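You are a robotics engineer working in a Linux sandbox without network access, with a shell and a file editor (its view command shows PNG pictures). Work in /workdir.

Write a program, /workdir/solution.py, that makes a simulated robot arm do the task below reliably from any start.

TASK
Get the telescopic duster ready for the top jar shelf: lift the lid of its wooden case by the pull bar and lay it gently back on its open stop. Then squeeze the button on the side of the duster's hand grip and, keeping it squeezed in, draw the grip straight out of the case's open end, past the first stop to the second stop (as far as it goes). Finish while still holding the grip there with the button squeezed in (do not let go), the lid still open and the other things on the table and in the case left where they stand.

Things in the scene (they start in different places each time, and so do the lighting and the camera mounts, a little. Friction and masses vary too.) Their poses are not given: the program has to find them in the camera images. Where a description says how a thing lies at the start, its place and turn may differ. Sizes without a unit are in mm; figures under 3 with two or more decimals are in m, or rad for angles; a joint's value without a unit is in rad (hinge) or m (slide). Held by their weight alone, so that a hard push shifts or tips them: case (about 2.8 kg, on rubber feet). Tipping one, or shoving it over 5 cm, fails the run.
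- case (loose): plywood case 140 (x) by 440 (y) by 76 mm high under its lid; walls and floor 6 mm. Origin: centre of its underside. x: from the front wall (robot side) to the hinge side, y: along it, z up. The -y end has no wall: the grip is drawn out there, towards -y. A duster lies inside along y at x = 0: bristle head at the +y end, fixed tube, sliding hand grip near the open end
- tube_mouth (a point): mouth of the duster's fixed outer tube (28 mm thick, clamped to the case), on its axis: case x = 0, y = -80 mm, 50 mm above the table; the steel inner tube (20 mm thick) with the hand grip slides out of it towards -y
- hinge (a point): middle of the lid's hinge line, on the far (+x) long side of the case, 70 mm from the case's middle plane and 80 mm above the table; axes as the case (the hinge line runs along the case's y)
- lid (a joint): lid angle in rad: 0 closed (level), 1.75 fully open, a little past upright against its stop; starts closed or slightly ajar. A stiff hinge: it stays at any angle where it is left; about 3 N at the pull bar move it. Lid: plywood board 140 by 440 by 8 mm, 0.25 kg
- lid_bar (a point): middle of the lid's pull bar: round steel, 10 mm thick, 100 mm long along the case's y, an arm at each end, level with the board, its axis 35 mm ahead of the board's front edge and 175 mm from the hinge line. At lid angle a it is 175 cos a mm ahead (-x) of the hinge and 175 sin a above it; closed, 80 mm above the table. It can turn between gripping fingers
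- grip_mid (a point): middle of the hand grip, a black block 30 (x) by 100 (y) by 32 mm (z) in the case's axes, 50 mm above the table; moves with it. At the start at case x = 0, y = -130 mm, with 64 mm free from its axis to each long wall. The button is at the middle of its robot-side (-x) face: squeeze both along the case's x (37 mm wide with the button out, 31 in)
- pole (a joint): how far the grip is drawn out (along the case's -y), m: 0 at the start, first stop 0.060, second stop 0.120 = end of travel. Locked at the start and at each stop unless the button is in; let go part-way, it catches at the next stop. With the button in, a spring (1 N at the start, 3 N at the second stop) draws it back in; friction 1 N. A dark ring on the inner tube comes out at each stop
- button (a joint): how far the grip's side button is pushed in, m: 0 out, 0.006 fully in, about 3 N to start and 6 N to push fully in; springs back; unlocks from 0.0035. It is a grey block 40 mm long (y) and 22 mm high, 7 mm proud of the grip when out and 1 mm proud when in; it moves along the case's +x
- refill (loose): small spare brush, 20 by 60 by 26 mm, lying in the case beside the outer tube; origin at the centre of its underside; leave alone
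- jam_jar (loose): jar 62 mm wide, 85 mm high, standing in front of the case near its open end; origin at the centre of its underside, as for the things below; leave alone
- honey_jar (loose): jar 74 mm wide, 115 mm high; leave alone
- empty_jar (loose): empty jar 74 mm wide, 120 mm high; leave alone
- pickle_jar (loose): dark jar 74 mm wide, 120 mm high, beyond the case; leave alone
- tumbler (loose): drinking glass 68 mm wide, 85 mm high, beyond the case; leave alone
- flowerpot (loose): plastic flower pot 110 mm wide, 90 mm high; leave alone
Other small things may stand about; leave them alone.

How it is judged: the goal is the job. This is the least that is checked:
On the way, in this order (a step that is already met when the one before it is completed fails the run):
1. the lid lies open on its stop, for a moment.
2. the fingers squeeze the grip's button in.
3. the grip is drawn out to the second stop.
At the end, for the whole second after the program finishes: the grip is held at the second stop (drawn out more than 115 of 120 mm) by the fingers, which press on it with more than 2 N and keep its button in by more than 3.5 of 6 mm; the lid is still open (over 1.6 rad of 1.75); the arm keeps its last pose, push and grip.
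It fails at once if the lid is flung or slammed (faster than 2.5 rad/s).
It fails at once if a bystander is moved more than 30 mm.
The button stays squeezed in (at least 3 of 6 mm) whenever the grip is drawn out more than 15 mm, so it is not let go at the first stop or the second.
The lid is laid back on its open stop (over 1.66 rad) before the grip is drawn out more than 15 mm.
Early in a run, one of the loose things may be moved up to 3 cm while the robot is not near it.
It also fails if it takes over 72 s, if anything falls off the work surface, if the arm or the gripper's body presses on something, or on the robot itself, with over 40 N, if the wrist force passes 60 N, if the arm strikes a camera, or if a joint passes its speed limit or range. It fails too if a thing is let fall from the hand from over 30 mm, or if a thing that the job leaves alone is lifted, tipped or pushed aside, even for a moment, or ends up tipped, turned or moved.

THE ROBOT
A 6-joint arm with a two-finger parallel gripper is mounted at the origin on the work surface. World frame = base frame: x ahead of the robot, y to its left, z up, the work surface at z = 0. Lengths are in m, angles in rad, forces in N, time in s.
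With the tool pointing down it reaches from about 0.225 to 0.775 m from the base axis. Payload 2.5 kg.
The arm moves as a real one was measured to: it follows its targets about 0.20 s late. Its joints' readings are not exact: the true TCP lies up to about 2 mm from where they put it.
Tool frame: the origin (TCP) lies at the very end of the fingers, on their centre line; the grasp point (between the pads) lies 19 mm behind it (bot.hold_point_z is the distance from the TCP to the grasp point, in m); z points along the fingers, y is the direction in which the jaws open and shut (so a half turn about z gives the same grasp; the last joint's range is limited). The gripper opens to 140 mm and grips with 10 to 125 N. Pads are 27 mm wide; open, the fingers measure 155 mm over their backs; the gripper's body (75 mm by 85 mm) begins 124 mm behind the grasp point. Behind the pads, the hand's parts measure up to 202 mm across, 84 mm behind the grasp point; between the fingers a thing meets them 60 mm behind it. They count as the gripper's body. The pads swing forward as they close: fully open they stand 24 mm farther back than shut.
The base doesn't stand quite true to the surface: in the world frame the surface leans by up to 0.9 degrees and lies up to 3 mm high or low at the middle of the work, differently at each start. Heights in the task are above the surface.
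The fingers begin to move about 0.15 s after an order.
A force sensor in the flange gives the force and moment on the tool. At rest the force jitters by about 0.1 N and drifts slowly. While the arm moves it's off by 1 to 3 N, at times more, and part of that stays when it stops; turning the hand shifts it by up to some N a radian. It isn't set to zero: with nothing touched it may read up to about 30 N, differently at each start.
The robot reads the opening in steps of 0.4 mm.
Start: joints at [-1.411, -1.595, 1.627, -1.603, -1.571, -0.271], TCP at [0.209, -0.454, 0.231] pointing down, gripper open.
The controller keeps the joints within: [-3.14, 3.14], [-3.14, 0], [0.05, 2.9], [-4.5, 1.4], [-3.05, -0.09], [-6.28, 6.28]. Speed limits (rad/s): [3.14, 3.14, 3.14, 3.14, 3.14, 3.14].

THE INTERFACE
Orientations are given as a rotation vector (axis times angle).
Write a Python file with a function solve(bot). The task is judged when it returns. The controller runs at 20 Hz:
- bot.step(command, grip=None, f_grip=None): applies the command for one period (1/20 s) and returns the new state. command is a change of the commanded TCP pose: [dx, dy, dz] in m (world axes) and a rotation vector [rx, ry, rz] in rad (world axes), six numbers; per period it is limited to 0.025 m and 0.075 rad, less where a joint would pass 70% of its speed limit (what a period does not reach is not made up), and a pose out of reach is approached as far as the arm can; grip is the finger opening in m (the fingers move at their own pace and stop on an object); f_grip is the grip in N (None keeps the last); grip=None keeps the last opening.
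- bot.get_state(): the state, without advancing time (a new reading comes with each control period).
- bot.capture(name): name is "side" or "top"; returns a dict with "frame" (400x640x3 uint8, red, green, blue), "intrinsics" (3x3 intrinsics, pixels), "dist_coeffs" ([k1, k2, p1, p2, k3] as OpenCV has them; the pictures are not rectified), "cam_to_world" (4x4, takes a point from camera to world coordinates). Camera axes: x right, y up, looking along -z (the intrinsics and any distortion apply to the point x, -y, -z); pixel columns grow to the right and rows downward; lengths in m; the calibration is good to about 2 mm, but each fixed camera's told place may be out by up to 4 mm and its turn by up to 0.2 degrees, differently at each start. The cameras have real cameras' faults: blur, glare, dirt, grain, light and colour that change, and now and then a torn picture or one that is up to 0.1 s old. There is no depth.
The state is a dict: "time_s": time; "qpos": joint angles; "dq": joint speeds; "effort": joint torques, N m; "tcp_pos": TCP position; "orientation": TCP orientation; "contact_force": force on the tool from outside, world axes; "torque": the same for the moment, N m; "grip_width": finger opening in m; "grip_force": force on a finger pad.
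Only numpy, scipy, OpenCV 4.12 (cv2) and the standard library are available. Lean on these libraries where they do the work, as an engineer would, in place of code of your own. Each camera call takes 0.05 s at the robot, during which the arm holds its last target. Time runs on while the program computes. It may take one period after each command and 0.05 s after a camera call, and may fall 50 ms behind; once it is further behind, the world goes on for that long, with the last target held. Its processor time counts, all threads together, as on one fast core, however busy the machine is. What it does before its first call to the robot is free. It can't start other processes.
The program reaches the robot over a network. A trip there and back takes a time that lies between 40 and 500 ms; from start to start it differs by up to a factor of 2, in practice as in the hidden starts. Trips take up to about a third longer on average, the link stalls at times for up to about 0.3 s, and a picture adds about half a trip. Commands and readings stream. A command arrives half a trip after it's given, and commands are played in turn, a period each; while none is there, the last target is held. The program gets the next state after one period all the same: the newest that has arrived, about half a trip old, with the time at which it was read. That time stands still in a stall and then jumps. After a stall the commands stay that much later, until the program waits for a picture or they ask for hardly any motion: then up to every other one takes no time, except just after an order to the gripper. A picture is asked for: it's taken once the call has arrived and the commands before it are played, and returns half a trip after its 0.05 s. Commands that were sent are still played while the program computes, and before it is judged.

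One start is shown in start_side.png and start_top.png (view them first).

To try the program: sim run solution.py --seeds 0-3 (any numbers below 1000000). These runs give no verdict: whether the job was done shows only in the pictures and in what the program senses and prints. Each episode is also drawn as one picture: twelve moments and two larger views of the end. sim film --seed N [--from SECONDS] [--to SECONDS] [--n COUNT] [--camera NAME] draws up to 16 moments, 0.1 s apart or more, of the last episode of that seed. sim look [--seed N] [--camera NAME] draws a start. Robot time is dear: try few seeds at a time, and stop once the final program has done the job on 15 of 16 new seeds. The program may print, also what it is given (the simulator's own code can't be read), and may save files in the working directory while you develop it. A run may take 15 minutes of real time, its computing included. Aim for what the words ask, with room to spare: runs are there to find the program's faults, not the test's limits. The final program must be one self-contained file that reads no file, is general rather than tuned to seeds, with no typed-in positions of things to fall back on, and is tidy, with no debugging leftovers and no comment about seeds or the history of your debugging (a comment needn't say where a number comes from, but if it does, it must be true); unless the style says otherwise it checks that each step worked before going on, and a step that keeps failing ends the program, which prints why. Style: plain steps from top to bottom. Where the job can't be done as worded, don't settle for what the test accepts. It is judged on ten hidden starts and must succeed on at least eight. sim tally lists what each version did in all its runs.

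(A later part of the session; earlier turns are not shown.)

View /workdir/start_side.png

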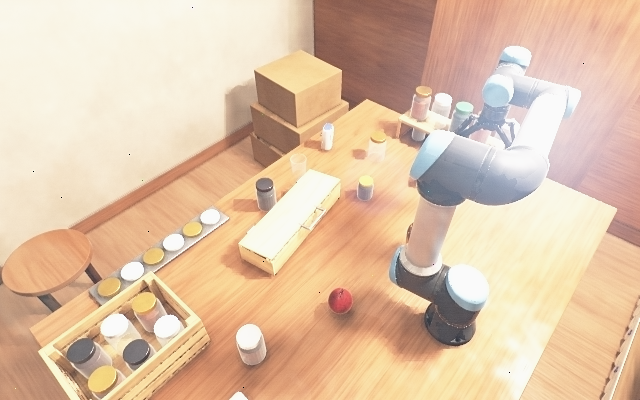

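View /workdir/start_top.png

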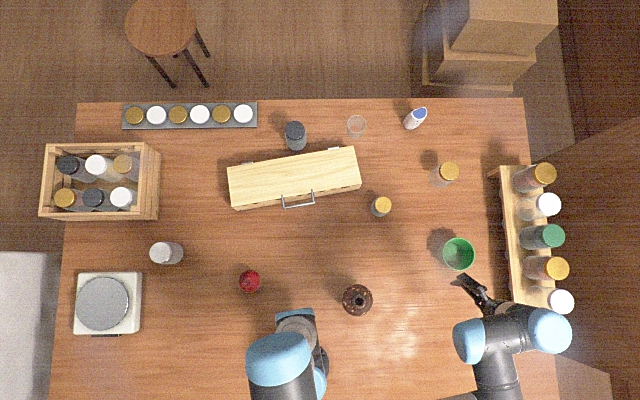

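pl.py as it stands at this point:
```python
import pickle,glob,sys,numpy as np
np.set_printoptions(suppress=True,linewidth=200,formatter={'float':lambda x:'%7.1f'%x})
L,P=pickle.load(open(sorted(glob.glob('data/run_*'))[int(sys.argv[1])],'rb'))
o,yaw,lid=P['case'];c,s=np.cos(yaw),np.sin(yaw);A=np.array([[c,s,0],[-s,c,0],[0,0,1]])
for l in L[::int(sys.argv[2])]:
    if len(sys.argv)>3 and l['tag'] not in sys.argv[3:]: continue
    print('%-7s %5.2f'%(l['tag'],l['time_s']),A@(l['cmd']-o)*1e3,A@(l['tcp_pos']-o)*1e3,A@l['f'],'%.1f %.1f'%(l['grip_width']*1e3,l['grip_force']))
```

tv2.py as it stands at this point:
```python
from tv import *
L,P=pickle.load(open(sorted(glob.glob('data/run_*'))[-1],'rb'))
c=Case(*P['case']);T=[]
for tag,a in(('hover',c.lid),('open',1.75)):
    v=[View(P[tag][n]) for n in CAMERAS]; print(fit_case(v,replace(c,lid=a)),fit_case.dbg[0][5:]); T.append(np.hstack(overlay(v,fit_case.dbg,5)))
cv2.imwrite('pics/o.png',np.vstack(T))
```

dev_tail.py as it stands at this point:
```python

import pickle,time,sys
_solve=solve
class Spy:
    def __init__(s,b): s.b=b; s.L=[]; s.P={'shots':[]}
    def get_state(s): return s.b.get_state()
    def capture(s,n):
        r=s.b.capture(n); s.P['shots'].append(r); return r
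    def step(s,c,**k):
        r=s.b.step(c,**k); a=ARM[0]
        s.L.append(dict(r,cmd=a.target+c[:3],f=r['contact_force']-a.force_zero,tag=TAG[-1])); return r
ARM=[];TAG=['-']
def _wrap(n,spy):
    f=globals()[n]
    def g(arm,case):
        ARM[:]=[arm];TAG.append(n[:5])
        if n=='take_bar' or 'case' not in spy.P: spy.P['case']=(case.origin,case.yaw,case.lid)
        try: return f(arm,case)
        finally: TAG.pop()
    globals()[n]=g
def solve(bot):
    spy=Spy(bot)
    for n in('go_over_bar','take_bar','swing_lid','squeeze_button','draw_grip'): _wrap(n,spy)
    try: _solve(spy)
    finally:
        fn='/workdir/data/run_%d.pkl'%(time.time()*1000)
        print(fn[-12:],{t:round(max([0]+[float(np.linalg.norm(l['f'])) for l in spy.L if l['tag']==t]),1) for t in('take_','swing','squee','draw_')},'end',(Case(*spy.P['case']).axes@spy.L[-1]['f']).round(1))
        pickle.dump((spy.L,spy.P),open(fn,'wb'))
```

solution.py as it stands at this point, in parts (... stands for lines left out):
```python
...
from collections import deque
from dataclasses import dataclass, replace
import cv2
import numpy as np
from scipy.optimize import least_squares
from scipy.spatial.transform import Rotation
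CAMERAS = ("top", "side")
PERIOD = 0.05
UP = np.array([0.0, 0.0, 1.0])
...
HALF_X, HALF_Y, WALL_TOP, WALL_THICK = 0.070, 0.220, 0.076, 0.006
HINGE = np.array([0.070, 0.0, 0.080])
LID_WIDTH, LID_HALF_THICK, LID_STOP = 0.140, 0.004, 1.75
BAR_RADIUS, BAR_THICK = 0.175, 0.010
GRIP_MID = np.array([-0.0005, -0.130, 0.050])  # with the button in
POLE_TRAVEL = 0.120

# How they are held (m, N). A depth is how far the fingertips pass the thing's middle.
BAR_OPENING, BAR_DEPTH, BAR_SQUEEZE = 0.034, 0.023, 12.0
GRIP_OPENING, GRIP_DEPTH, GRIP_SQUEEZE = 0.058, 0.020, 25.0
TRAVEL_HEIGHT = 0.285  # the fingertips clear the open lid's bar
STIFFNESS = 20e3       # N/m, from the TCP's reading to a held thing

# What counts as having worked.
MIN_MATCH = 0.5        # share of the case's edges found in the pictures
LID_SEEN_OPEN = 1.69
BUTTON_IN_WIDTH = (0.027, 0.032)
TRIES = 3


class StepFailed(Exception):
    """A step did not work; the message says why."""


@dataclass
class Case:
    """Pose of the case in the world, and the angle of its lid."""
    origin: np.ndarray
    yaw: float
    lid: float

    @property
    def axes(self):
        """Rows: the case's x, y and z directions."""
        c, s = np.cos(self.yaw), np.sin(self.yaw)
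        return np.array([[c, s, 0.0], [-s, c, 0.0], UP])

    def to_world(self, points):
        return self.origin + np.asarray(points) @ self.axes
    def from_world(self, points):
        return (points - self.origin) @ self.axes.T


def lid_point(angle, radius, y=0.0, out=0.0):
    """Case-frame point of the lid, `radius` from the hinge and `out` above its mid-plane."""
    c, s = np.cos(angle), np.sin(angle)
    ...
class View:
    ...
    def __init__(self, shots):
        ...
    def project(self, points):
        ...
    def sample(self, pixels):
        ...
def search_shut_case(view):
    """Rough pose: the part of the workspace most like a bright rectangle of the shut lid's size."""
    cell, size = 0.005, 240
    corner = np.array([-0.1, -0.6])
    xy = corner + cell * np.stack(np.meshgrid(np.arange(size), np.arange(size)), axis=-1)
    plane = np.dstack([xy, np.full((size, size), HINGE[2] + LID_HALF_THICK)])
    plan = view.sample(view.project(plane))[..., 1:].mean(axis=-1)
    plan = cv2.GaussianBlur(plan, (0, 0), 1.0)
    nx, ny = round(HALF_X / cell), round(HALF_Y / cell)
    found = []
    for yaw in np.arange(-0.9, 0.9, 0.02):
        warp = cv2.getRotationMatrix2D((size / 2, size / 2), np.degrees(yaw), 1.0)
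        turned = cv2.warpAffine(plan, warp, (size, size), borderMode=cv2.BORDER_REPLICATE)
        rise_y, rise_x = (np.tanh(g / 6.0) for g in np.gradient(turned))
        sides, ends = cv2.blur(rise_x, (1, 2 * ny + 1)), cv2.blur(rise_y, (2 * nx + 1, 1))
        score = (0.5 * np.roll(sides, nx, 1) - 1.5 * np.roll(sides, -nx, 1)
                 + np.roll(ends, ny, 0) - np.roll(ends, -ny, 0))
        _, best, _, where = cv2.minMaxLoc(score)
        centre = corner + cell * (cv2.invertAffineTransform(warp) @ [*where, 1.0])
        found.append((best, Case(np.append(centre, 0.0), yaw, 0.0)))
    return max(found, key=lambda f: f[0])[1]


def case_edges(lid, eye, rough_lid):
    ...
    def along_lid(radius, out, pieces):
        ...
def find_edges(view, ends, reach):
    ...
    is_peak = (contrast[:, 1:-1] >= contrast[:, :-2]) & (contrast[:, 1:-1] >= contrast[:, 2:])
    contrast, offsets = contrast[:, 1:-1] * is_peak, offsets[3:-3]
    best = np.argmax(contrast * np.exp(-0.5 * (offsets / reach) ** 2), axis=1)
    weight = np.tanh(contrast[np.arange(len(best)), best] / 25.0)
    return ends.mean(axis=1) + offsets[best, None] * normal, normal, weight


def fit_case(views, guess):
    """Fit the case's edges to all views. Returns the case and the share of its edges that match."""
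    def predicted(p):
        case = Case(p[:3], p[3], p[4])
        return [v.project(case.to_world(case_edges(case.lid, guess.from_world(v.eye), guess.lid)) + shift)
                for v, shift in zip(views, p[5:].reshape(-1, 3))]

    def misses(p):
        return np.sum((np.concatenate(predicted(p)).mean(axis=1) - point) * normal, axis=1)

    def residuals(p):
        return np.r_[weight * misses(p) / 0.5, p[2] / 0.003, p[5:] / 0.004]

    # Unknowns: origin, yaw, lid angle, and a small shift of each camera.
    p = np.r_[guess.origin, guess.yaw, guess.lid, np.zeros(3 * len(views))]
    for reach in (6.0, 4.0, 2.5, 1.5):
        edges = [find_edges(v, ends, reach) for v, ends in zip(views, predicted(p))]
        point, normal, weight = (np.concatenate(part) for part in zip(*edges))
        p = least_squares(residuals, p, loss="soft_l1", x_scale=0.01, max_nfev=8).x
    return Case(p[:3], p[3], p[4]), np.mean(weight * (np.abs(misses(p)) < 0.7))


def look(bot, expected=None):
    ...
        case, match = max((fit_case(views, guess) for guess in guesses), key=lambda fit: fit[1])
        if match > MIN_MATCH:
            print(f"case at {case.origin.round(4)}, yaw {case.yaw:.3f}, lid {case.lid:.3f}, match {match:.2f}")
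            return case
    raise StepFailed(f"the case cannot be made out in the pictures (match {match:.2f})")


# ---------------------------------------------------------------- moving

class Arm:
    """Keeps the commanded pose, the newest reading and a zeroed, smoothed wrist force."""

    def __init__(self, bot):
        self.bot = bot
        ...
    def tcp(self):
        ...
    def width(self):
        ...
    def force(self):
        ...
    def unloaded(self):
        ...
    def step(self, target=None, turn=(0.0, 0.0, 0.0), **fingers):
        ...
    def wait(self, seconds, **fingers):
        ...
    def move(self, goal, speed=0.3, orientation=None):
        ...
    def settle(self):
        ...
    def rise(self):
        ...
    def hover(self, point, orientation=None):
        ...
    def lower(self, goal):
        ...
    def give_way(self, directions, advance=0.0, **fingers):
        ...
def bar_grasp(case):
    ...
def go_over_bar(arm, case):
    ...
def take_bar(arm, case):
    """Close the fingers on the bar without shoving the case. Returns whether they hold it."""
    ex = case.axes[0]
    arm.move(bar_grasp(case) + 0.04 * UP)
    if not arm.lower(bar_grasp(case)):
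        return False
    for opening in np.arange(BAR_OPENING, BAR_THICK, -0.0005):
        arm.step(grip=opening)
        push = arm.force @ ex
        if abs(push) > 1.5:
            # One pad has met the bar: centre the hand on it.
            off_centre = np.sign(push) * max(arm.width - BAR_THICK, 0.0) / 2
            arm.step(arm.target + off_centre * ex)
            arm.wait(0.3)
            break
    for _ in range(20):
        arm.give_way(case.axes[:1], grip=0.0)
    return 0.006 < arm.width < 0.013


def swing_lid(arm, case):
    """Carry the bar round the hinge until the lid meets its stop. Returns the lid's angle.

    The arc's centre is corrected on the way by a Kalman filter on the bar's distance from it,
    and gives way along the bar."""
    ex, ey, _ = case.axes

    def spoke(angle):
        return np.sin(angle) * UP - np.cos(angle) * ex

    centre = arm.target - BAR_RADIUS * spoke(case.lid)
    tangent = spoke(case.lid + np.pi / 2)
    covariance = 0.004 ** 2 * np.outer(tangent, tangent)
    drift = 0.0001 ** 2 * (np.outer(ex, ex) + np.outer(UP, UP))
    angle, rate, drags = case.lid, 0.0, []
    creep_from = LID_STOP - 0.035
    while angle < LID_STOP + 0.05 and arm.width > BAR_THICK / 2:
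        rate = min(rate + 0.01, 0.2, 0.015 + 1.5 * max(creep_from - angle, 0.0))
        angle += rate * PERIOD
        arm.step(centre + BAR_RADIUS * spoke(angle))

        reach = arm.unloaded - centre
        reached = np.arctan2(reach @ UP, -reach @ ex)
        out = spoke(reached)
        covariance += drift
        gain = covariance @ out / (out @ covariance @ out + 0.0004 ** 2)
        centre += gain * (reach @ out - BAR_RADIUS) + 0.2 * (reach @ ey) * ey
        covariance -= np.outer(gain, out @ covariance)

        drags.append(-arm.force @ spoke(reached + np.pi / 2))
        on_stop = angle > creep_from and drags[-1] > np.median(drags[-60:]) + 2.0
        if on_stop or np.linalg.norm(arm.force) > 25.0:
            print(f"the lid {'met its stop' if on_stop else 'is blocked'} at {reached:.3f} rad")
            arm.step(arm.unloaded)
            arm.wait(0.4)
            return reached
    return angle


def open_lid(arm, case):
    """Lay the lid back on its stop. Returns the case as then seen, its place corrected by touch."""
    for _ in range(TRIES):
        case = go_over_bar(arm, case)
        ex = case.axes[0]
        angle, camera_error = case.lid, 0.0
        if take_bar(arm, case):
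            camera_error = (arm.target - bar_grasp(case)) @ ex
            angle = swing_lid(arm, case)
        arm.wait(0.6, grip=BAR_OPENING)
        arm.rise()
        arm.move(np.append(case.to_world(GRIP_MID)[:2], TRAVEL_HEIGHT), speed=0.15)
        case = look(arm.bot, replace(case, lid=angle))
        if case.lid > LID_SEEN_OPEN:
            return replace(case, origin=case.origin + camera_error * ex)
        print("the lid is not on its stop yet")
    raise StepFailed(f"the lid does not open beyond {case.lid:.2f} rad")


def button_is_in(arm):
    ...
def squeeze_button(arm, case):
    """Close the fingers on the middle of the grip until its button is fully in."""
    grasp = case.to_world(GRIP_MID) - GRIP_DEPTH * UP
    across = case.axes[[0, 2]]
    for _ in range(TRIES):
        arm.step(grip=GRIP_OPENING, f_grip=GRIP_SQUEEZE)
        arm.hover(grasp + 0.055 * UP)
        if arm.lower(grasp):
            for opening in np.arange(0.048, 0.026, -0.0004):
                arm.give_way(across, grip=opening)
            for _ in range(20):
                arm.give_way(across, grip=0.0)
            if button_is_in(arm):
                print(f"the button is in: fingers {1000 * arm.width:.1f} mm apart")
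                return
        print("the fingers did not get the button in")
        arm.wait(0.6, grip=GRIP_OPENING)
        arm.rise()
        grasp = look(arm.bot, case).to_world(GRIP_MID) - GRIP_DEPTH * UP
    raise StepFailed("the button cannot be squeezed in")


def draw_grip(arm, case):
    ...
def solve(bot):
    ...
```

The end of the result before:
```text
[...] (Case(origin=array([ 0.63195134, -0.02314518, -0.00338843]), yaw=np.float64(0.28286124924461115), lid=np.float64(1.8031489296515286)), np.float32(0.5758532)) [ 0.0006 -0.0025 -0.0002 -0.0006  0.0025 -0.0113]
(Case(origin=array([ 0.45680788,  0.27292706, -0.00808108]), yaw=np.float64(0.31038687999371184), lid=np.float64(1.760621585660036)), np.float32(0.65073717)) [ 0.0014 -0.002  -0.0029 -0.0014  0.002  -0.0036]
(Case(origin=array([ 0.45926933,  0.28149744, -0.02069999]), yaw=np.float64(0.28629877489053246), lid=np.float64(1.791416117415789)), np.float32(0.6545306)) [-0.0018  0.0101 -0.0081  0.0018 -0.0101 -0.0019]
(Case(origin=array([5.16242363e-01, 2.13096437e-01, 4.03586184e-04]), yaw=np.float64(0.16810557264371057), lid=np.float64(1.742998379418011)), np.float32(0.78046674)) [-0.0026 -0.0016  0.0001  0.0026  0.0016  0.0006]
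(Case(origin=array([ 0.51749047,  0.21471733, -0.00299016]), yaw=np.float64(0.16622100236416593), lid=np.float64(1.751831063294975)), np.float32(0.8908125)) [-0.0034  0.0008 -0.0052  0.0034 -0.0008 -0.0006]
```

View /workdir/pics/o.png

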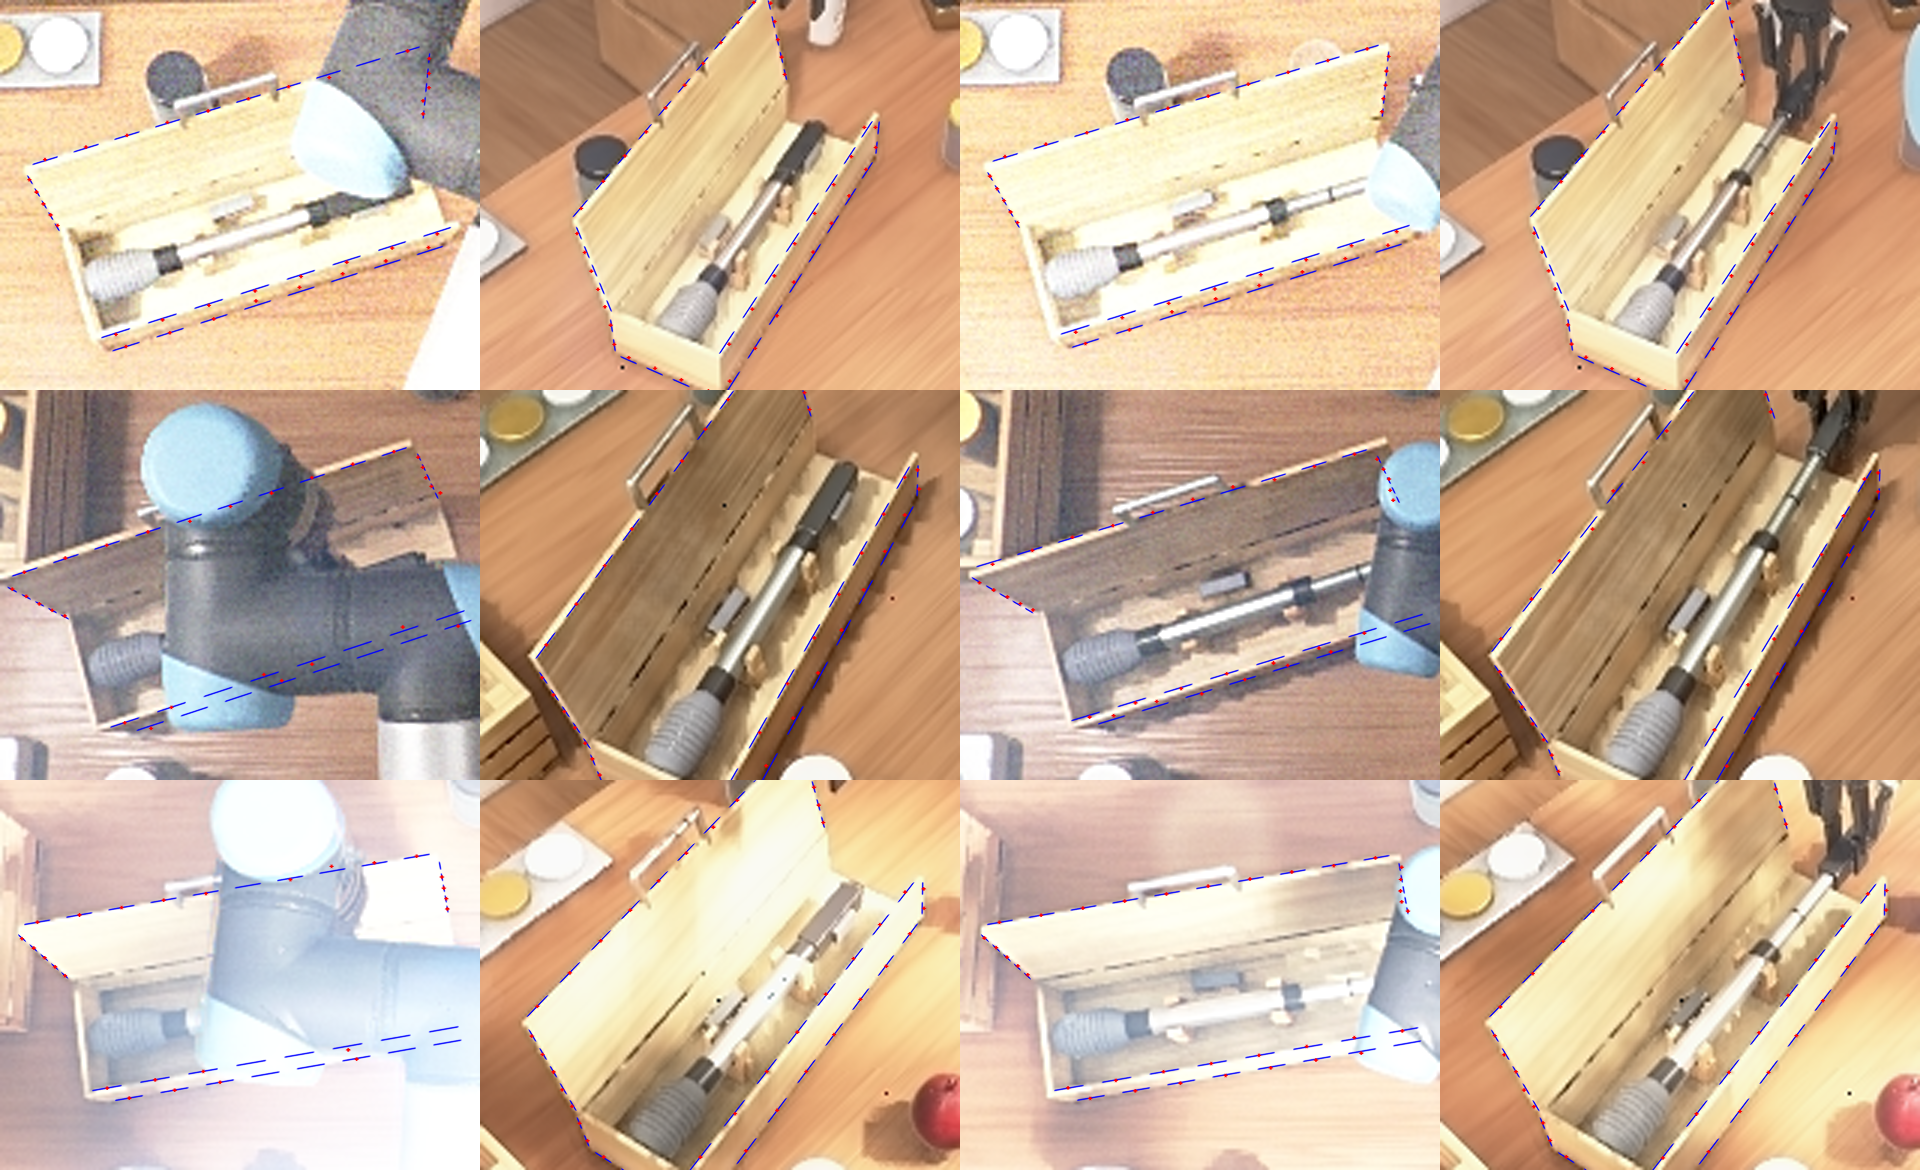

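```bash
cd /workdir; python3 - <<'E'
s=open('/workdir/solution.py').read()
def rep(a,b):
    global s
    assert s.count(a)==1,a
    s=s.replace(a,b)
rep('''    lid: float

''','''    lid: float
    shifts: np.ndarray  # per camera, how far off it sees the case

''')
rep('''        return (points - self.origin) @ self.axes.T
''','''        return (points - self.origin) @ self.axes.T

    def corrected(self, error):
        """The same case in the pictures, but known to stand `error` away from where they put it."""
        return replace(self, origin=self.origin + error, shifts=self.shifts - error)
''')
rep("yaw, 0.0)))","yaw, 0.0, np.zeros((len(CAMERAS), 3)))))")
a=s.index("def fit_case"); b=s.index("# ---------------------------------------------------------------- moving")
s=s[:a]+'''def fit_case(views, guess, free):
    """Fit the case's edges to all views. Returns the case and the share of its edges that match.

    `free` picks what may change out of x, y, z, yaw, lid and the cameras' shifts."""
    known = np.r_[guess.origin, guess.yaw, guess.lid, guess.shifts.ravel()]

    def unpack(values):
        p = known.copy()
        p[free] = values
        return Case(p[:3], p[3], p[4], p[5:].reshape(-1, 3))

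    def predicted(case):
        return [v.project(case.to_world(case_edges(case.lid, guess.from_world(v.eye), guess.lid)) + shift)
                for v, shift in zip(views, case.shifts)]

    def misses(case):
        return np.sum((np.concatenate(predicted(case)).mean(axis=1) - point) * normal, axis=1)

    def residuals(values):
        case = unpack(values)
        return np.r_[weight * misses(case) / 0.5, case.origin[2] / 0.003, case.shifts.ravel() / 0.004]

    fitted = known[free]
    for reach in (6.0, 4.0, 2.5, 1.5):
        edges = [find_edges(v, ends, reach) for v, ends in zip(views, predicted(unpack(fitted)))]
        point, normal, weight = (np.concatenate(part) for part in zip(*edges))
        fitted = least_squares(residuals, fitted, loss="soft_l1", x_scale=0.01, max_nfev=8).x
    return unpack(fitted), np.mean(weight * (np.abs(misses(unpack(fitted))) < 0.7))


def look(bot, last=None):
    """Find the case. Later looks, which the arm partly blocks, measure only what may have changed."""
    for _ in range(TRIES):
        views = [View([bot.capture(name) for _ in range(3)]) for name in CAMERAS]
        if last is None:
            rough = search_shut_case(views[0])
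            guesses, free = [replace(rough, lid=ajar) for ajar in (0.04, 0.12, 0.20)], FIT_ALL
        elif last.lid < LID_AJAR:
            rough = search_shut_case(views[0])
            moved = replace(last, origin=np.append(rough.origin[:2], last.origin[2]), yaw=rough.yaw)
            guesses, free = [last, moved], FIT_PLACE_AND_LID
        else:
            guesses, free = [last], FIT_LID
        case, match = max((fit_case(views, guess, free) for guess in guesses), key=lambda fit: fit[1])
        if match > (MIN_MATCH_SHUT if case.lid < LID_AJAR else MIN_MATCH_OPEN):
            x, y, z = 1000 * case.origin
            print(f"case at ({x:.0f}, {y:.0f}, {z:.0f}) mm, yaw {case.yaw:.3f}, lid {case.lid:.2f}, "
                  f"match {match:.2f}")
            return case
    raise StepFailed(f"the case cannot be made out in the pictures (match {match:.2f})")


'''+s[b:]
rep('''# What counts as having worked.
MIN_MATCH = 0.5        # share of the case's edges found in the pictures
LID_SEEN_OPEN = 1.69
''','''# What a fit to the pictures may change (see fit_case).
FIT_ALL, FIT_PLACE_AND_LID, FIT_LID = slice(None), [0, 1, 3, 4], [4]
LID_AJAR = 0.3         # below this angle the case looks shut

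# What counts as having worked.
MIN_MATCH_SHUT, MIN_MATCH_OPEN = 0.5, 0.3  # share of the case's edges found in the pictures
LID_FELT_OPEN, LID_SEEN_OPEN = 1.70, 1.66
''')
rep('''        ex = case.axes[0]
        angle, camera_error = case.lid, 0.0
        if take_bar(arm, case):
            camera_error = (arm.target - bar_grasp(case)) @ ex
''','''        angle = case.lid
        if take_bar(arm, case):
            case = case.corrected(arm.target - bar_grasp(case))
''')
rep('''        if case.lid > LID_SEEN_OPEN:
            return replace(case, origin=case.origin + camera_error * ex)
''','''        if angle > LID_FELT_OPEN and case.lid > LID_SEEN_OPEN:
            return case
''')
rep('''    grasp = case.to_world(GRIP_MID) - GRIP_DEPTH * UP
    across = case.axes[[0, 2]]
    for _ in range(TRIES):
''','''    across = case.axes[[0, 2]]
    for aside in (0.0, -0.004, 0.004):
        grasp = case.to_world(GRIP_MID + [aside, 0.0, -GRIP_DEPTH])
''')
rep('''        grasp = look(arm.bot, case).to_world(GRIP_MID) - GRIP_DEPTH * UP
''','')
open('/workdir/solution.py','w').write(s)
E
cat > replay.py <<'E'
import pickle,glob
from solution import *
class B:
    def __init__(s,S): s.S=list(S)*3
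    def capture(s,n): return s.S.pop(0)
rng=np.random.default_rng(0)
for f in sorted(glob.glob('data/run_*'))[1:]:
    S=pickle.load(open(f,'rb'))[1]['shots']; print(f)
    c=look(B(S[:6])); c=look(B(S[6:12]),c)
    for r in (.008,.018,.03):
        t=rng.uniform(0,6.3); print('  moved',end=' '); look(B(S[6:12]),replace(c,origin=c.origin+[r*np.cos(t),r*np.sin(t),0]))
    look(B(S[-12:-6]),replace(c,lid=1.745)); look(B(S[-6:]),replace(c,lid=1.745))
    print('  shut picture, told open:',fit_case([View(S[6:9]),View(S[9:12])],replace(c,lid=1.745),FIT_LID)[1])
E
python3 replay.py
```

```text
data/run_1799216621710.pkl
case at (529, 76, 1) mm, yaw -0.297, lid 0.02, match 0.85
case at (529, 76, 1) mm, yaw -0.297, lid 0.02, match 0.75
  moved case at (529, 76, 1) mm, yaw -0.296, lid 0.02, match 0.74
  moved case at (529, 76, 1) mm, yaw -0.297, lid 0.02, match 0.75
  moved case at (529, 76, 1) mm, yaw -0.296, lid 0.02, match 0.74
case at (529, 76, 1) mm, yaw -0.297, lid 1.75, match 0.85
case at (529, 76, 1) mm, yaw -0.297, lid 1.75, match 0.98
  shut picture, told open: 0.4509739
data/run_1799216684469.pkl
case at (516, 212, 1) mm, yaw 0.167, lid 0.02, match 0.88
case at (516, 212, 1) mm, yaw 0.167, lid 0.02, match 0.72
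  moved case at (516, 212, 1) mm, yaw 0.166, lid 0.02, match 0.73
  moved case at (516, 212, 1) mm, yaw 0.166, lid 0.02, match 0.73
  moved case at (516, 212, 1) mm, yaw 0.166, lid 0.02, match 0.73
case at (516, 212, 1) mm, yaw 0.167, lid 1.74, match 0.78
case at (516, 212, 1) mm, yaw 0.167, lid 1.74, match 0.81
  shut picture, told open: 0.3619384
data/run_1799216687832.pkl
case at (460, 273, 1) mm, yaw 0.309, lid 0.19, match 0.92
case at (460, 273, 1) mm, yaw 0.309, lid 0.20, match 0.77
  moved case at (460, 273, 1) mm, yaw 0.310, lid 0.20, match 0.77
  moved case at (460, 274, 1) mm, yaw 0.309, lid 0.20, match 0.77
  moved case at (460, 273, 1) mm, yaw 0.310, lid 0.20, match 0.77
case at (460, 273, 1) mm, yaw 0.309, lid 1.70, match 0.66
case at (460, 273, 1) mm, yaw 0.309, lid 1.75, match 0.76
  shut picture, told open: 0.44685444
data/run_1799216689126.pkl
case at (634, -22, -0) mm, yaw 0.284, lid 0.12, match 0.90
case at (634, -21, -0) mm, yaw 0.284, lid 0.12, match 0.76
  moved case at (634, -21, -0) mm, yaw 0.283, lid 0.11, match 0.78
  moved case at (634, -21, -0) mm, yaw 0.283, lid 0.11, match 0.78
  moved case at (634, -21, -0) mm, yaw 0.283, lid 0.11, match 0.78
case at (634, -21, -0) mm, yaw 0.284, lid 1.76, match 0.72
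case at (634, -21, -0) mm, yaw 0.284, lid 1.75, match 0.80
  shut picture, told open: 0.4373249
data/run_1799216689802.pkl
case at (643, -23, 2) mm, yaw 0.059, lid 0.10, match 0.92
case at (643, -23, 2) mm, yaw 0.057, lid 0.11, match 0.79
  moved case at (643, -23, 2) mm, yaw 0.057, lid 0.11, match 0.81
  moved case at (643, -23, 2) mm, yaw 0.058, lid 0.10, match 0.79
  moved case at (643, -23, 2) mm, yaw 0.057, lid 0.11, match 0.78
case at (643, -23, 2) mm, yaw 0.057, lid 1.75, match 0.89
case at (643, -23, 2) mm, yaw 0.057, lid 1.75, match 0.92
  shut picture, told open: 0.45701504
```

```bash
cd /workdir; python3 - <<'E'
s=open('/workdir/solution.py').read()
s=s.replace("MIN_MATCH_SHUT, MIN_MATCH_OPEN = 0.5, 0.3  #","MIN_MATCH = 0.5        #").replace("(MIN_MATCH_SHUT if case.lid < LID_AJAR else MIN_MATCH_OPEN)","MIN_MATCH")
s=s.replace("LID_FELT_OPEN, LID_SEEN_OPEN = 1.70, 1.66\n","LID_FELT_OPEN = 1.70\nLID_SEEN_OPEN = 1.63   # looser: the pictures may confuse the board's two faces\n")
open('/workdir/solution.py','w').write(s)
E
sim run solution.py --seeds 100-105 | grep -v drawn,; ls pics
```

```text
seed 100: ran (50.26 s, 0.5 s of it while the program computed)
  peaks (forces smoothed over 0.04 s; joint_speed as a share of its limit): {'wrist_N': 9.95, 'joint_speed': 0.3}
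  printed:
    case at (574, 54, -1) mm, yaw 0.055, lid 0.08, match 0.95
    case at (574, 54, -1) mm, yaw 0.053, lid 0.07, match 0.86
    the lid met its stop at 1.745 rad
    case at (574, 54, -1) mm, yaw 0.053, lid 1.76, match 0.80
    the button is in: fingers 30.3 mm apart
    the grip met its end stop, drawn 120.2 mm
    case at (574, 54, -1) mm, yaw 0.053, lid 1.76, match 0.90
    done: holding the grip at the second stop, the button in and the lid open
seed 101: ran (48.88 s, 0.49 s of it while the program computed)
  peaks (forces smoothed over 0.04 s; joint_speed as a share of its limit): {'wrist_N': 10.52, 'joint_speed': 0.29}
  printed:
    case at (631, 49, 1) mm, yaw -0.036, lid 0.20, match 0.95
    case at (631, 49, 1) mm, yaw -0.038, lid 0.21, match 0.82
    the lid met its stop at 1.720 rad
    case at (632, 49, 1) mm, yaw -0.038, lid 1.72, match 0.75
    the button is in: fingers 29.9 mm apart
    the grip met its end stop, drawn 120.3 mm
    case at (632, 49, 1) mm, yaw -0.038, lid 1.72, match 0.86
    done: holding the grip at the second stop, the button in and the lid open
seed 102: ran (48.25 s, 0.5 s of it while the program computed)
  peaks (forces smoothed over 0.04 s; joint_speed as a share of its limit): {'wrist_N': 9.68, 'joint_speed': 0.36}
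  printed:
    case at (571, 138, 2) mm, yaw -0.258, lid 0.24, match 0.90
    case at (571, 138, 2) mm, yaw -0.259, lid 0.25, match 0.84
    the lid met its stop at 1.736 rad
    case at (570, 139, 2) mm, yaw -0.259, lid 1.69, match 0.64
    the button is in: fingers 29.9 mm apart
    the grip met its end stop, drawn 120.3 mm
    case at (570, 139, 2) mm, yaw -0.259, lid 1.69, match 0.69
    done: holding the grip at the second stop, the button in and the lid open
seed 103: ran (49.33 s, 0.47 s of it while the program computed)
  peaks (forces smoothed over 0.04 s; joint_speed as a share of its limit): {'wrist_N': 9.91, 'joint_speed': 0.34}
  printed:
    case at (582, 17, -0) mm, yaw -0.205, lid 0.04, match 0.90
    case at (582, 17, -0) mm, yaw -0.204, lid 0.04, match 0.79
    the lid met its stop at 1.730 rad
    case at (585, 17, -0) mm, yaw -0.204, lid 1.74, match 0.85
    the button is in: fingers 29.9 mm apart
    the grip met its end stop, drawn 120.2 mm
    case at (585, 17, -0) mm, yaw -0.204, lid 1.74, match 0.86
    done: holding the grip at the second stop, the button in and the lid open
seed 104: ran (49.93 s, 0.47 s of it while the program computed)
  peaks (forces smoothed over 0.04 s; joint_speed as a share of its limit): {'wrist_N': 10.2, 'joint_speed': 0.31}
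  printed:
    case at (539, 86, -0) mm, yaw 0.078, lid 0.08, match 0.73
    case at (539, 86, -0) mm, yaw 0.076, lid 0.09, match 0.72
    the lid met its stop at 1.742 rad
    case at (543, 86, -0) mm, yaw 0.076, lid 1.75, match 0.58
    the button is in: fingers 30.3 mm apart
    the grip met its end stop, drawn 120.2 mm
    case at (543, 86, -0) mm, yaw 0.076, lid 1.75, match 0.74
    done: holding the grip at the second stop, the button in and the lid open
seed 105: ran (49.74 s, 0.49 s of it while the program computed)
  peaks (forces smoothed over 0.04 s; joint_speed as a share of its limit): {'wrist_N': 12.52, 'joint_speed': 0.37}
  printed:
    case at (515, 161, 3) mm, yaw -0.210, lid 0.14, match 0.87
    case at (515, 161, 3) mm, yaw -0.210, lid 0.16, match 0.74
    the lid met its stop at 1.741 rad
    case at (515, 161, 3) mm, yaw -0.210, lid 1.68, match 0.69
    the button is in: fingers 30.3 mm apart
    the grip met its end stop, drawn 120.2 mm
    case at (515, 161, 3) mm, yaw -0.210, lid 1.68, match 0.68
    done: holding the grip at the second stop, the button in and the lid open
6 run
film_14_10.png
film_14_11.png
film_14_12.png
film_14_13.png
film_14_2.png
film_14_3.png
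film_14_4.png
film_14_5.png
film_14_6.png
film_14_7.png
film_14_8.png
film_14_9.png
film_15_0.png
film_16_0.png
film_20_11.png
film_20_13.png
film_20_6.png
film_20_9.png
film_26_100.png
film_26_101.png
film_26_102.png
film_26_103.png
film_26_104.png
film_26_105.png
film_2_0.png
film_2_1.png
look_1.png
look_2.png
m_side.png
m_top.png
o.png
o0.png
o1.png
```

```bash
cd /workdir; cat solution.py dev_tail.py > dev.py; sim run dev.py --seeds 101 | grep -E "stop|pkl"; python3 pl.py -1 2 swing | tail -45
```

View /workdir/pics/film_26_104.png

```text
seed 101: stopped at 47.58 s: the program stopped with an error, or used up its computing time (47.58 s, 0.49 s of it while the program computed)
    the lid met its stop at 1.720 rad
    the grip met its end stop, drawn 120.3 mm
    done: holding the grip at the second stop, the button in and the lid open
swing   22.69 [   87.4    -0.6   237.5] [   74.8    -0.6   238.1] [   -1.8     1.2     2.3] 9.2 12.8
swing   22.79 [   89.2    -0.6   237.4] [   78.1    -0.6   238.2] [   -1.9     0.4     3.1] 9.2 12.8
swing   22.89 [   90.6    -0.6   237.3] [   81.0    -0.6   238.0] [   -1.7     0.5     3.1] 9.2 12.8
swing   22.99 [   91.9    -0.6   237.2] [   83.6    -0.6   237.9] [   -1.8     0.9     3.1] 9.2 12.8
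swing   23.09 [   93.0    -0.6   237.1] [   85.8    -0.6   237.8] [   -2.2    -0.4     2.0] 9.2 12.8
swing   23.19 [   93.9    -0.6   237.0] [   87.7    -0.6   237.7] [   -2.0    -0.7     1.4] 9.2 12.7
swing   23.27 [   94.6    -0.6   237.0] [   89.1    -0.6   237.6] [   -1.9     0.1     1.6] 9.2 12.7
swing   23.40 [   95.3    -0.6   236.9] [   90.9    -0.6   237.4] [   -2.2    -0.2     1.3] 9.2 12.6
swing   23.49 [   95.9    -0.6   236.9] [   92.0    -0.6   237.3] [   -2.4    -0.0     2.1] 9.2 12.7
swing   23.59 [   96.3    -0.6   236.8] [   93.0    -0.6   237.2] [   -1.9     0.2     1.6] 9.2 12.6
swing   23.69 [   96.8    -0.6   236.8] [   93.9    -0.6   237.1] [   -2.3    -0.4     1.2] 9.2 12.6
swing   23.79 [   97.1    -0.6   236.7] [   94.6    -0.6   237.1] [   -1.8     0.3     1.1] 9.2 12.6
swing   23.88 [   97.4    -0.6   236.7] [   95.2    -0.6   237.1] [   -2.0     0.3     0.6] 9.2 12.5
swing   23.99 [   97.7    -0.6   236.7] [   95.8    -0.7   236.9] [   -2.0     0.1     1.0] 9.2 12.6
swing   24.09 [   97.9    -0.6   236.6] [   96.2    -0.7   236.9] [   -1.7    -0.6     0.4] 9.2 12.5
swing   24.18 [   98.2    -0.6   236.6] [   96.6    -0.6   236.8] [   -1.3    -0.1     1.4] 9.2 12.6
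swing   24.29 [   98.4    -0.6   236.6] [   97.0    -0.7   236.8] [   -1.6    -0.2     0.7] 9.2 12.5
swing   24.39 [   98.7    -0.7   236.6] [   97.3    -0.7   236.8] [   -1.6    -0.4     0.9] 9.2 12.5
swing   24.50 [   99.0    -0.7   236.5] [   97.6    -0.7   236.8] [   -1.8    -0.5     0.6] 9.2 12.5
swing   24.58 [   99.2    -0.7   236.5] [   97.8    -0.6   236.7] [   -1.8    -0.3     0.6] 9.2 12.5
swing   24.70 [   99.5    -0.7   236.5] [   98.1    -0.6   236.7] [   -1.8    -0.4     0.6] 9.2 12.5
swing   24.79 [   99.8    -0.7   236.4] [   98.4    -0.6   236.6] [   -2.3    -0.1     0.7] 9.2 12.5
swing   24.89 [  100.0    -0.6   236.4] [   98.6    -0.7   236.6] [   -1.6    -0.1     0.7] 9.2 12.5
swing   24.99 [  100.3    -0.7   236.3] [   98.9    -0.7   236.6] [   -1.6    -0.4     0.5] 9.2 12.5
swing   25.09 [  100.5    -0.7   236.3] [   99.1    -0.7   236.5] [   -1.5     0.3     0.9] 9.2 12.5
swing   25.19 [  100.8    -0.7   236.3] [   99.4    -0.7   236.5] [   -1.5     0.1     1.2] 9.2 12.5
swing   25.29 [  101.1    -0.7   236.3] [   99.7    -0.7   236.5] [   -2.0     0.5     0.9] 9.2 12.5
swing   25.40 [  101.3    -0.7   236.2] [  100.0    -0.7   236.4] [   -1.7     0.4     0.8] 9.2 12.5
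swing   25.50 [  101.6    -0.7   236.2] [  100.2    -0.7   236.4] [   -1.9     0.2     1.0] 9.2 12.5
swing   25.59 [  101.8    -0.7   236.1] [  100.4    -0.7   236.3] [   -1.9    -0.0     0.6] 9.2 12.5
swing   25.70 [  102.1    -0.6   236.1] [  100.7    -0.7   236.3] [   -1.8     0.8     0.9] 9.2 12.5
swing   25.80 [  102.4    -0.6   236.0] [  101.0    -0.7   236.2] [   -1.8     0.7     0.5] 9.2 12.5
swing   25.89 [  102.6    -0.6   236.0] [  101.2    -0.6   236.2] [   -1.7     0.4     0.6] 9.2 12.5
swing   25.99 [  102.9    -0.6   235.9] [  101.5    -0.7   236.2] [   -1.8     0.2     0.8] 9.2 12.5
swing   26.01 [  103.1    -0.6   235.9] [  101.5    -0.7   236.2] [   -1.9     0.3     0.5] 9.2 12.5
swing   26.19 [  103.4    -0.6   235.9] [  102.0    -0.7   236.1] [   -1.8    -0.1     0.6] 9.2 12.5
swing   26.30 [  103.6    -0.6   235.8] [  102.3    -0.7   236.0] [   -1.8     0.0     0.5] 9.2 12.5
swing   26.40 [  103.9    -0.6   235.8] [  102.6    -0.7   236.0] [   -1.6    -0.0     0.3] 9.2 12.5
swing   26.49 [  104.2    -0.6   235.7] [  102.8    -0.7   236.0] [   -1.9    -0.0     0.6] 9.2 12.5
swing   26.59 [  104.4    -0.6   235.7] [  103.0    -0.6   235.9] [   -3.1     0.0     1.1] 9.2 12.5
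swing   26.68 [  104.7    -0.6   235.6] [  103.1    -0.7   235.9] [   -4.4     0.3     1.6] 9.2 12.6
swing   26.78 [  102.9    -0.6   236.0] [  103.2    -0.7   235.9] [   -6.2     0.5     2.6] 9.2 12.7
swing   26.89 [  102.9    -0.6   236.0] [  103.4    -0.6   235.9] [   -6.1     0.4     2.4] 9.2 12.7
swing   26.98 [  102.9    -0.6   236.0] [  103.7    -0.7   235.8] [   -6.5     0.1     2.4] 9.2 12.7
swing   27.09 [  102.9    -0.6   236.0] [  103.6    -0.7   235.8] [   -6.3     0.0     2.5] 9.2 12.7
```

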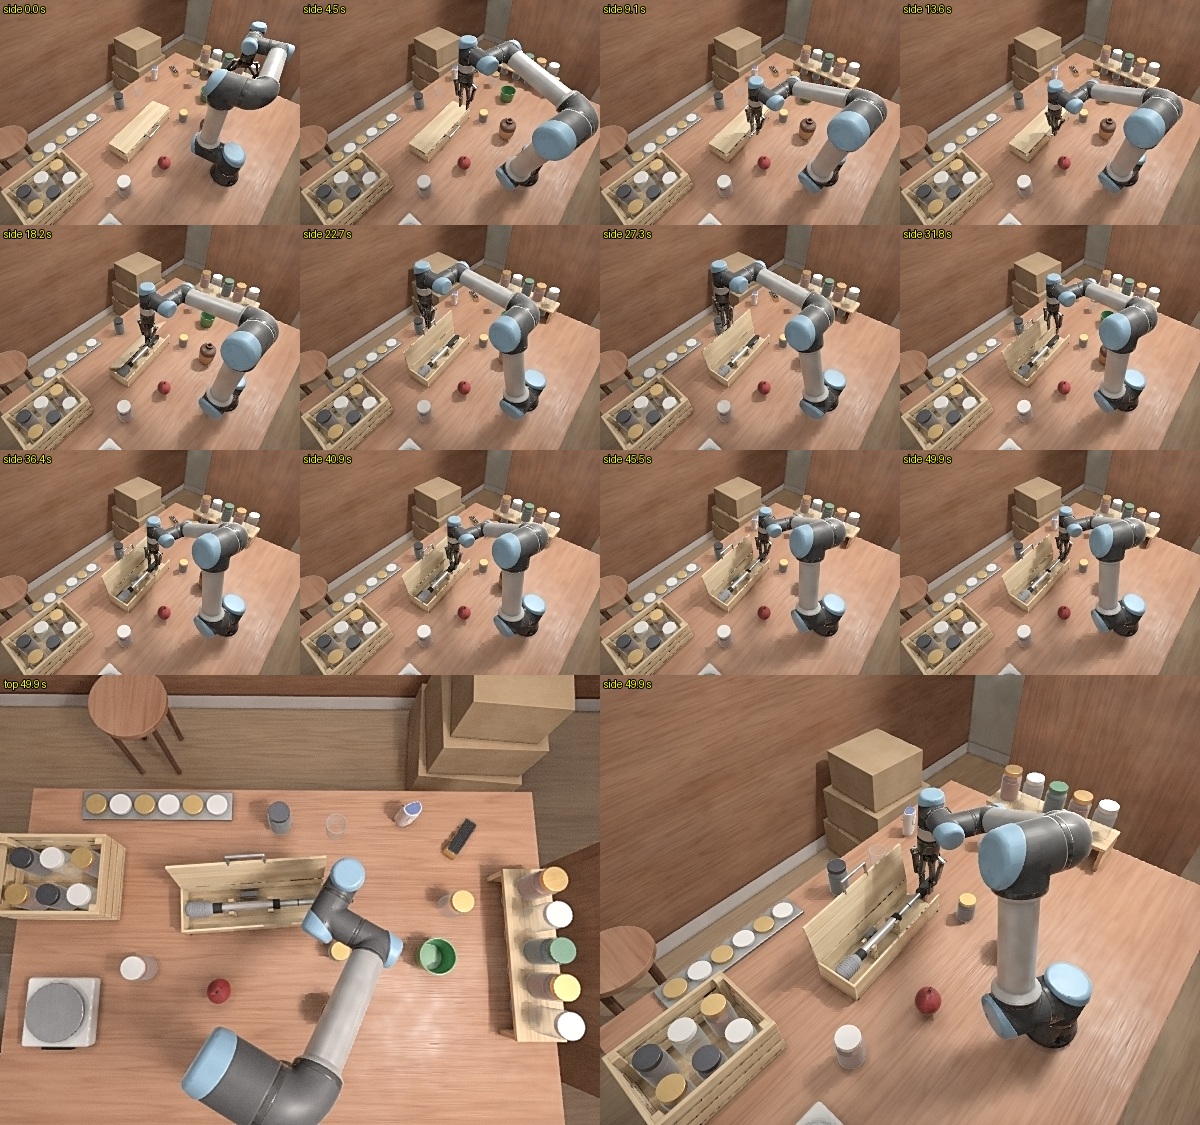

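```bash
cd /workdir; python3 - <<'E'
s=open('/workdir/solution.py').read()
def rep(a,b):
    global s
    assert s.count(a)==1,a
    s=s.replace(a,b)
rep('''np.outer(tangent, tangent)
    drift = 0.0001 ** 2 * (np.outer(ex, ex) + np.outer(UP, UP))
''','''np.outer(tangent, tangent) + 0.0003 ** 2 * np.outer(ex, ex)
    drift = 0.00015 ** 2 * np.outer(UP, UP)  # the turning bar rolls along the pads
''')
rep("guesses, free = [last], FIT_LID","guesses, free = [last, replace(last, lid=0.1)], FIT_LID")
rep("MIN_MATCH = 0.5 ","MIN_MATCH = 0.4 ")
open('/workdir/solution.py','w').write(s)
E
sed -i "s/Case(\*spy.P\['case'\])/Case(*spy.P['case'],0)/" dev_tail.py
cat solution.py dev_tail.py > dev.py; sim run dev.py --seeds 101,104 | grep -v drawn,; python3 pl.py -1 10 swing
cat > replay.py <<'E'
import pickle,glob,io,contextlib
from solution import *
class B:
    def __init__(s,S): s.S=list(S)*3
    def capture(s,n): return s.S.pop(0)
rng=np.random.default_rng(0)
for f in sorted(glob.glob('data/run_*'))[1:]:
    S=pickle.load(open(f,'rb'))[1]['shots']
    with contextlib.redirect_stdout(io.StringIO()): c=look(B(S[:6])); c=look(B(S[6:12]),c)
    V=lambda i:[View(S[i:i+3]),View(S[i+3:i+6])]
    print([[round(float(fit_case(V(i),replace(c,lid=a),FIT_LID)[1]),2) for a in(.1,1.745)] for i in(6,12,18)],'wrong place',[round(float(fit_case(V(0),replace(c,origin=c.origin+np.r_[rng.uniform(-.2,.2,2),0],yaw=rng.uniform(-.4,.4)),FIT_ALL)[1]),2) for _ in range(5)])
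E
python3 replay.py
```

```text
seed 101: ran (49.71 s, 0.54 s of it while the program computed)
  peaks (forces smoothed over 0.04 s; joint_speed as a share of its limit): {'wrist_N': 10.47, 'joint_speed': 0.29}
  printed:
    case at (631, 49, 1) mm, yaw -0.036, lid 0.20, match 0.95
    case at (631, 49, 1) mm, yaw -0.038, lid 0.21, match 0.82
    the lid met its stop at 1.732 rad
    case at (632, 49, 1) mm, yaw -0.038, lid 1.72, match 0.77
    the button is in: fingers 29.9 mm apart
    the grip met its end stop, drawn 120.3 mm
    case at (632, 49, 1) mm, yaw -0.038, lid 1.72, match 0.87
    done: holding the grip at the second stop, the button in and the lid open
    17043662.pkl {'take_': 2.2, 'swing': 7.6, 'squee': 8.2, 'draw_': 10.6} end [-0.7  6.3  1.5]
seed 104: ran (51.23 s, 0.53 s of it while the program computed)
  peaks (forces smoothed over 0.04 s; joint_speed as a share of its limit): {'wrist_N': 10.16, 'joint_speed': 0.31}
  printed:
    case at (539, 86, -0) mm, yaw 0.078, lid 0.08, match 0.73
    case at (539, 86, -0) mm, yaw 0.076, lid 0.09, match 0.72
    the lid met its stop at 1.756 rad
    case at (543, 86, -0) mm, yaw 0.076, lid 1.75, match 0.56
    the button is in: fingers 30.3 mm apart
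    the grip met its end stop, drawn 120.2 mm
    case at (543, 86, -0) mm, yaw 0.076, lid 1.75, match 0.75
    done: holding the grip at the second stop, the button in and the lid open
    17049060.pkl {'take_': 9.5, 'swing': 7.8, 'squee': 9.4, 'draw_': 10.7} end [0.9 6.7 1.3]
2 run
swing   14.37 [ -100.5     0.0    74.3] [ -100.7     0.0    72.1] [    1.3     0.3    -3.4] 9.2 15.1
swing   14.86 [  -99.1    -0.0    85.0] [ -100.1    -0.1    78.0] [    1.6    -0.3    -3.8] 9.2 15.0
swing   15.38 [  -95.6    -0.1   100.5] [  -97.7    -0.2    91.9] [    1.3     0.2    -4.7] 9.2 14.9
swing   15.87 [  -90.2    -0.2   117.2] [  -93.6    -0.2   107.8] [   -0.2    -1.0    -4.0] 9.2 14.8
swing   16.37 [  -83.2    -0.4   133.7] [  -87.8    -0.4   123.9] [   -1.2    -1.3    -4.1] 9.2 14.7
swing   16.87 [  -74.6    -0.5   149.3] [  -80.6    -0.5   139.2] [   -1.8    -0.8    -3.0] 9.2 14.6
swing   17.37 [  -64.6    -0.6   164.1] [  -71.6    -0.6   154.4] [   -2.9    -1.4    -1.8] 9.2 14.5
swing   17.88 [  -53.2    -0.7   177.8] [  -61.4    -0.7   168.6] [   -3.9    -0.6    -1.6] 9.2 14.5
swing   18.37 [  -40.5    -0.8   190.4] [  -50.2    -0.8   181.2] [   -4.9    -0.3    -0.1] 9.2 14.4
swing   18.87 [  -26.7    -0.9   201.6] [  -37.2    -1.0   193.5] [   -5.5    -0.3     1.5] 9.2 14.4
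swing   19.37 [  -11.8    -1.0   211.3] [  -23.1    -1.0   204.4] [   -5.8     0.3     1.9] 9.2 14.3
swing   19.87 [    3.8    -1.1   219.6] [   -7.9    -1.1   213.9] [   -5.1    -1.0     2.9] 9.2 14.3
swing   20.37 [   20.2    -1.1   226.3] [    8.0    -1.1   221.8] [   -4.8     0.1     2.2] 9.2 14.1
swing   20.88 [   37.1    -1.1   231.3] [   24.9    -1.2   228.1] [   -4.1    -0.2     3.0] 9.2 14.1
swing   21.24 [   54.4    -1.2   234.5] [   37.4    -1.2   231.6] [   -3.9     0.0     3.9] 9.2 14.0
swing   21.88 [   71.9    -1.2   236.1] [   58.3    -1.2   235.3] [   -2.5     0.2     3.6] 9.2 13.8
swing   22.38 [   87.0    -1.2   236.0] [   75.7    -1.3   236.4] [   -3.3     0.5     3.9] 9.2 13.7
swing   22.88 [   94.4    -1.2   235.6] [   88.9    -1.2   236.1] [   -2.7     0.5     3.3] 9.2 13.7
swing   23.37 [   97.8    -1.2   235.4] [   95.0    -1.2   235.7] [   -3.0    -0.2     2.4] 9.2 13.5
swing   23.88 [   99.3    -1.2   235.3] [   97.9    -1.2   235.4] [   -2.4     0.1     1.5] 9.2 13.4
swing   24.38 [  100.6    -1.2   235.1] [   99.4    -1.2   235.3] [   -2.2    -0.4     0.9] 9.2 13.4
swing   24.87 [  101.9    -1.2   235.0] [  100.7    -1.2   235.1] [   -2.8     0.1     0.9] 9.2 13.4
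swing   25.38 [  103.2    -1.2   234.8] [  102.0    -1.2   234.9] [   -2.8     0.7     0.8] 9.2 13.4
swing   25.87 [  104.5    -1.2   234.6] [  103.3    -1.2   234.8] [   -2.4     0.2     0.5] 9.2 13.4
swing   26.38 [  105.8    -1.2   234.4] [  104.6    -1.2   234.6] [   -2.2     0.2     0.3] 9.2 13.4
swing   26.87 [  107.1    -1.2   234.2] [  105.9    -1.2   234.4] [   -2.6    -0.2     1.1] 9.2 13.4
swing   27.38 [  106.0    -1.2   234.4] [  106.8    -1.2   234.2] [   -6.7    -0.1     3.3] 9.2 13.6
[[0.75, 0.45], [0.44, 0.85], [0.45, 0.98]] wrong place [0.17, 0.2, 0.19, 0.28, 0.15]
[[0.72, 0.36], [0.4, 0.78], [0.41, 0.81]] wrong place [0.22, 0.15, 0.28, 0.19, 0.41]
[[0.77, 0.45], [0.41, 0.66], [0.53, 0.76]] wrong place [0.2, 0.26, 0.26, 0.24, 0.24]
[[0.76, 0.44], [0.6, 0.72], [0.59, 0.8]] wrong place [0.2, 0.15, 0.13, 0.16, 0.23]
[[0.79, 0.46], [0.4, 0.89], [0.44, 0.92]] wrong place [0.3, 0.31, 0.22, 0.18, 0.52]
[[0.83, 0.55], [0.58, 0.77], [0.47, 0.87]] wrong place [0.2, 0.27, 0.32, 0.21, 0.22]
[[0.72, 0.35], [0.35, 0.56], [0.38, 0.75]] wrong place [0.16, 0.13, 0.13, 0.17, 0.18]
```

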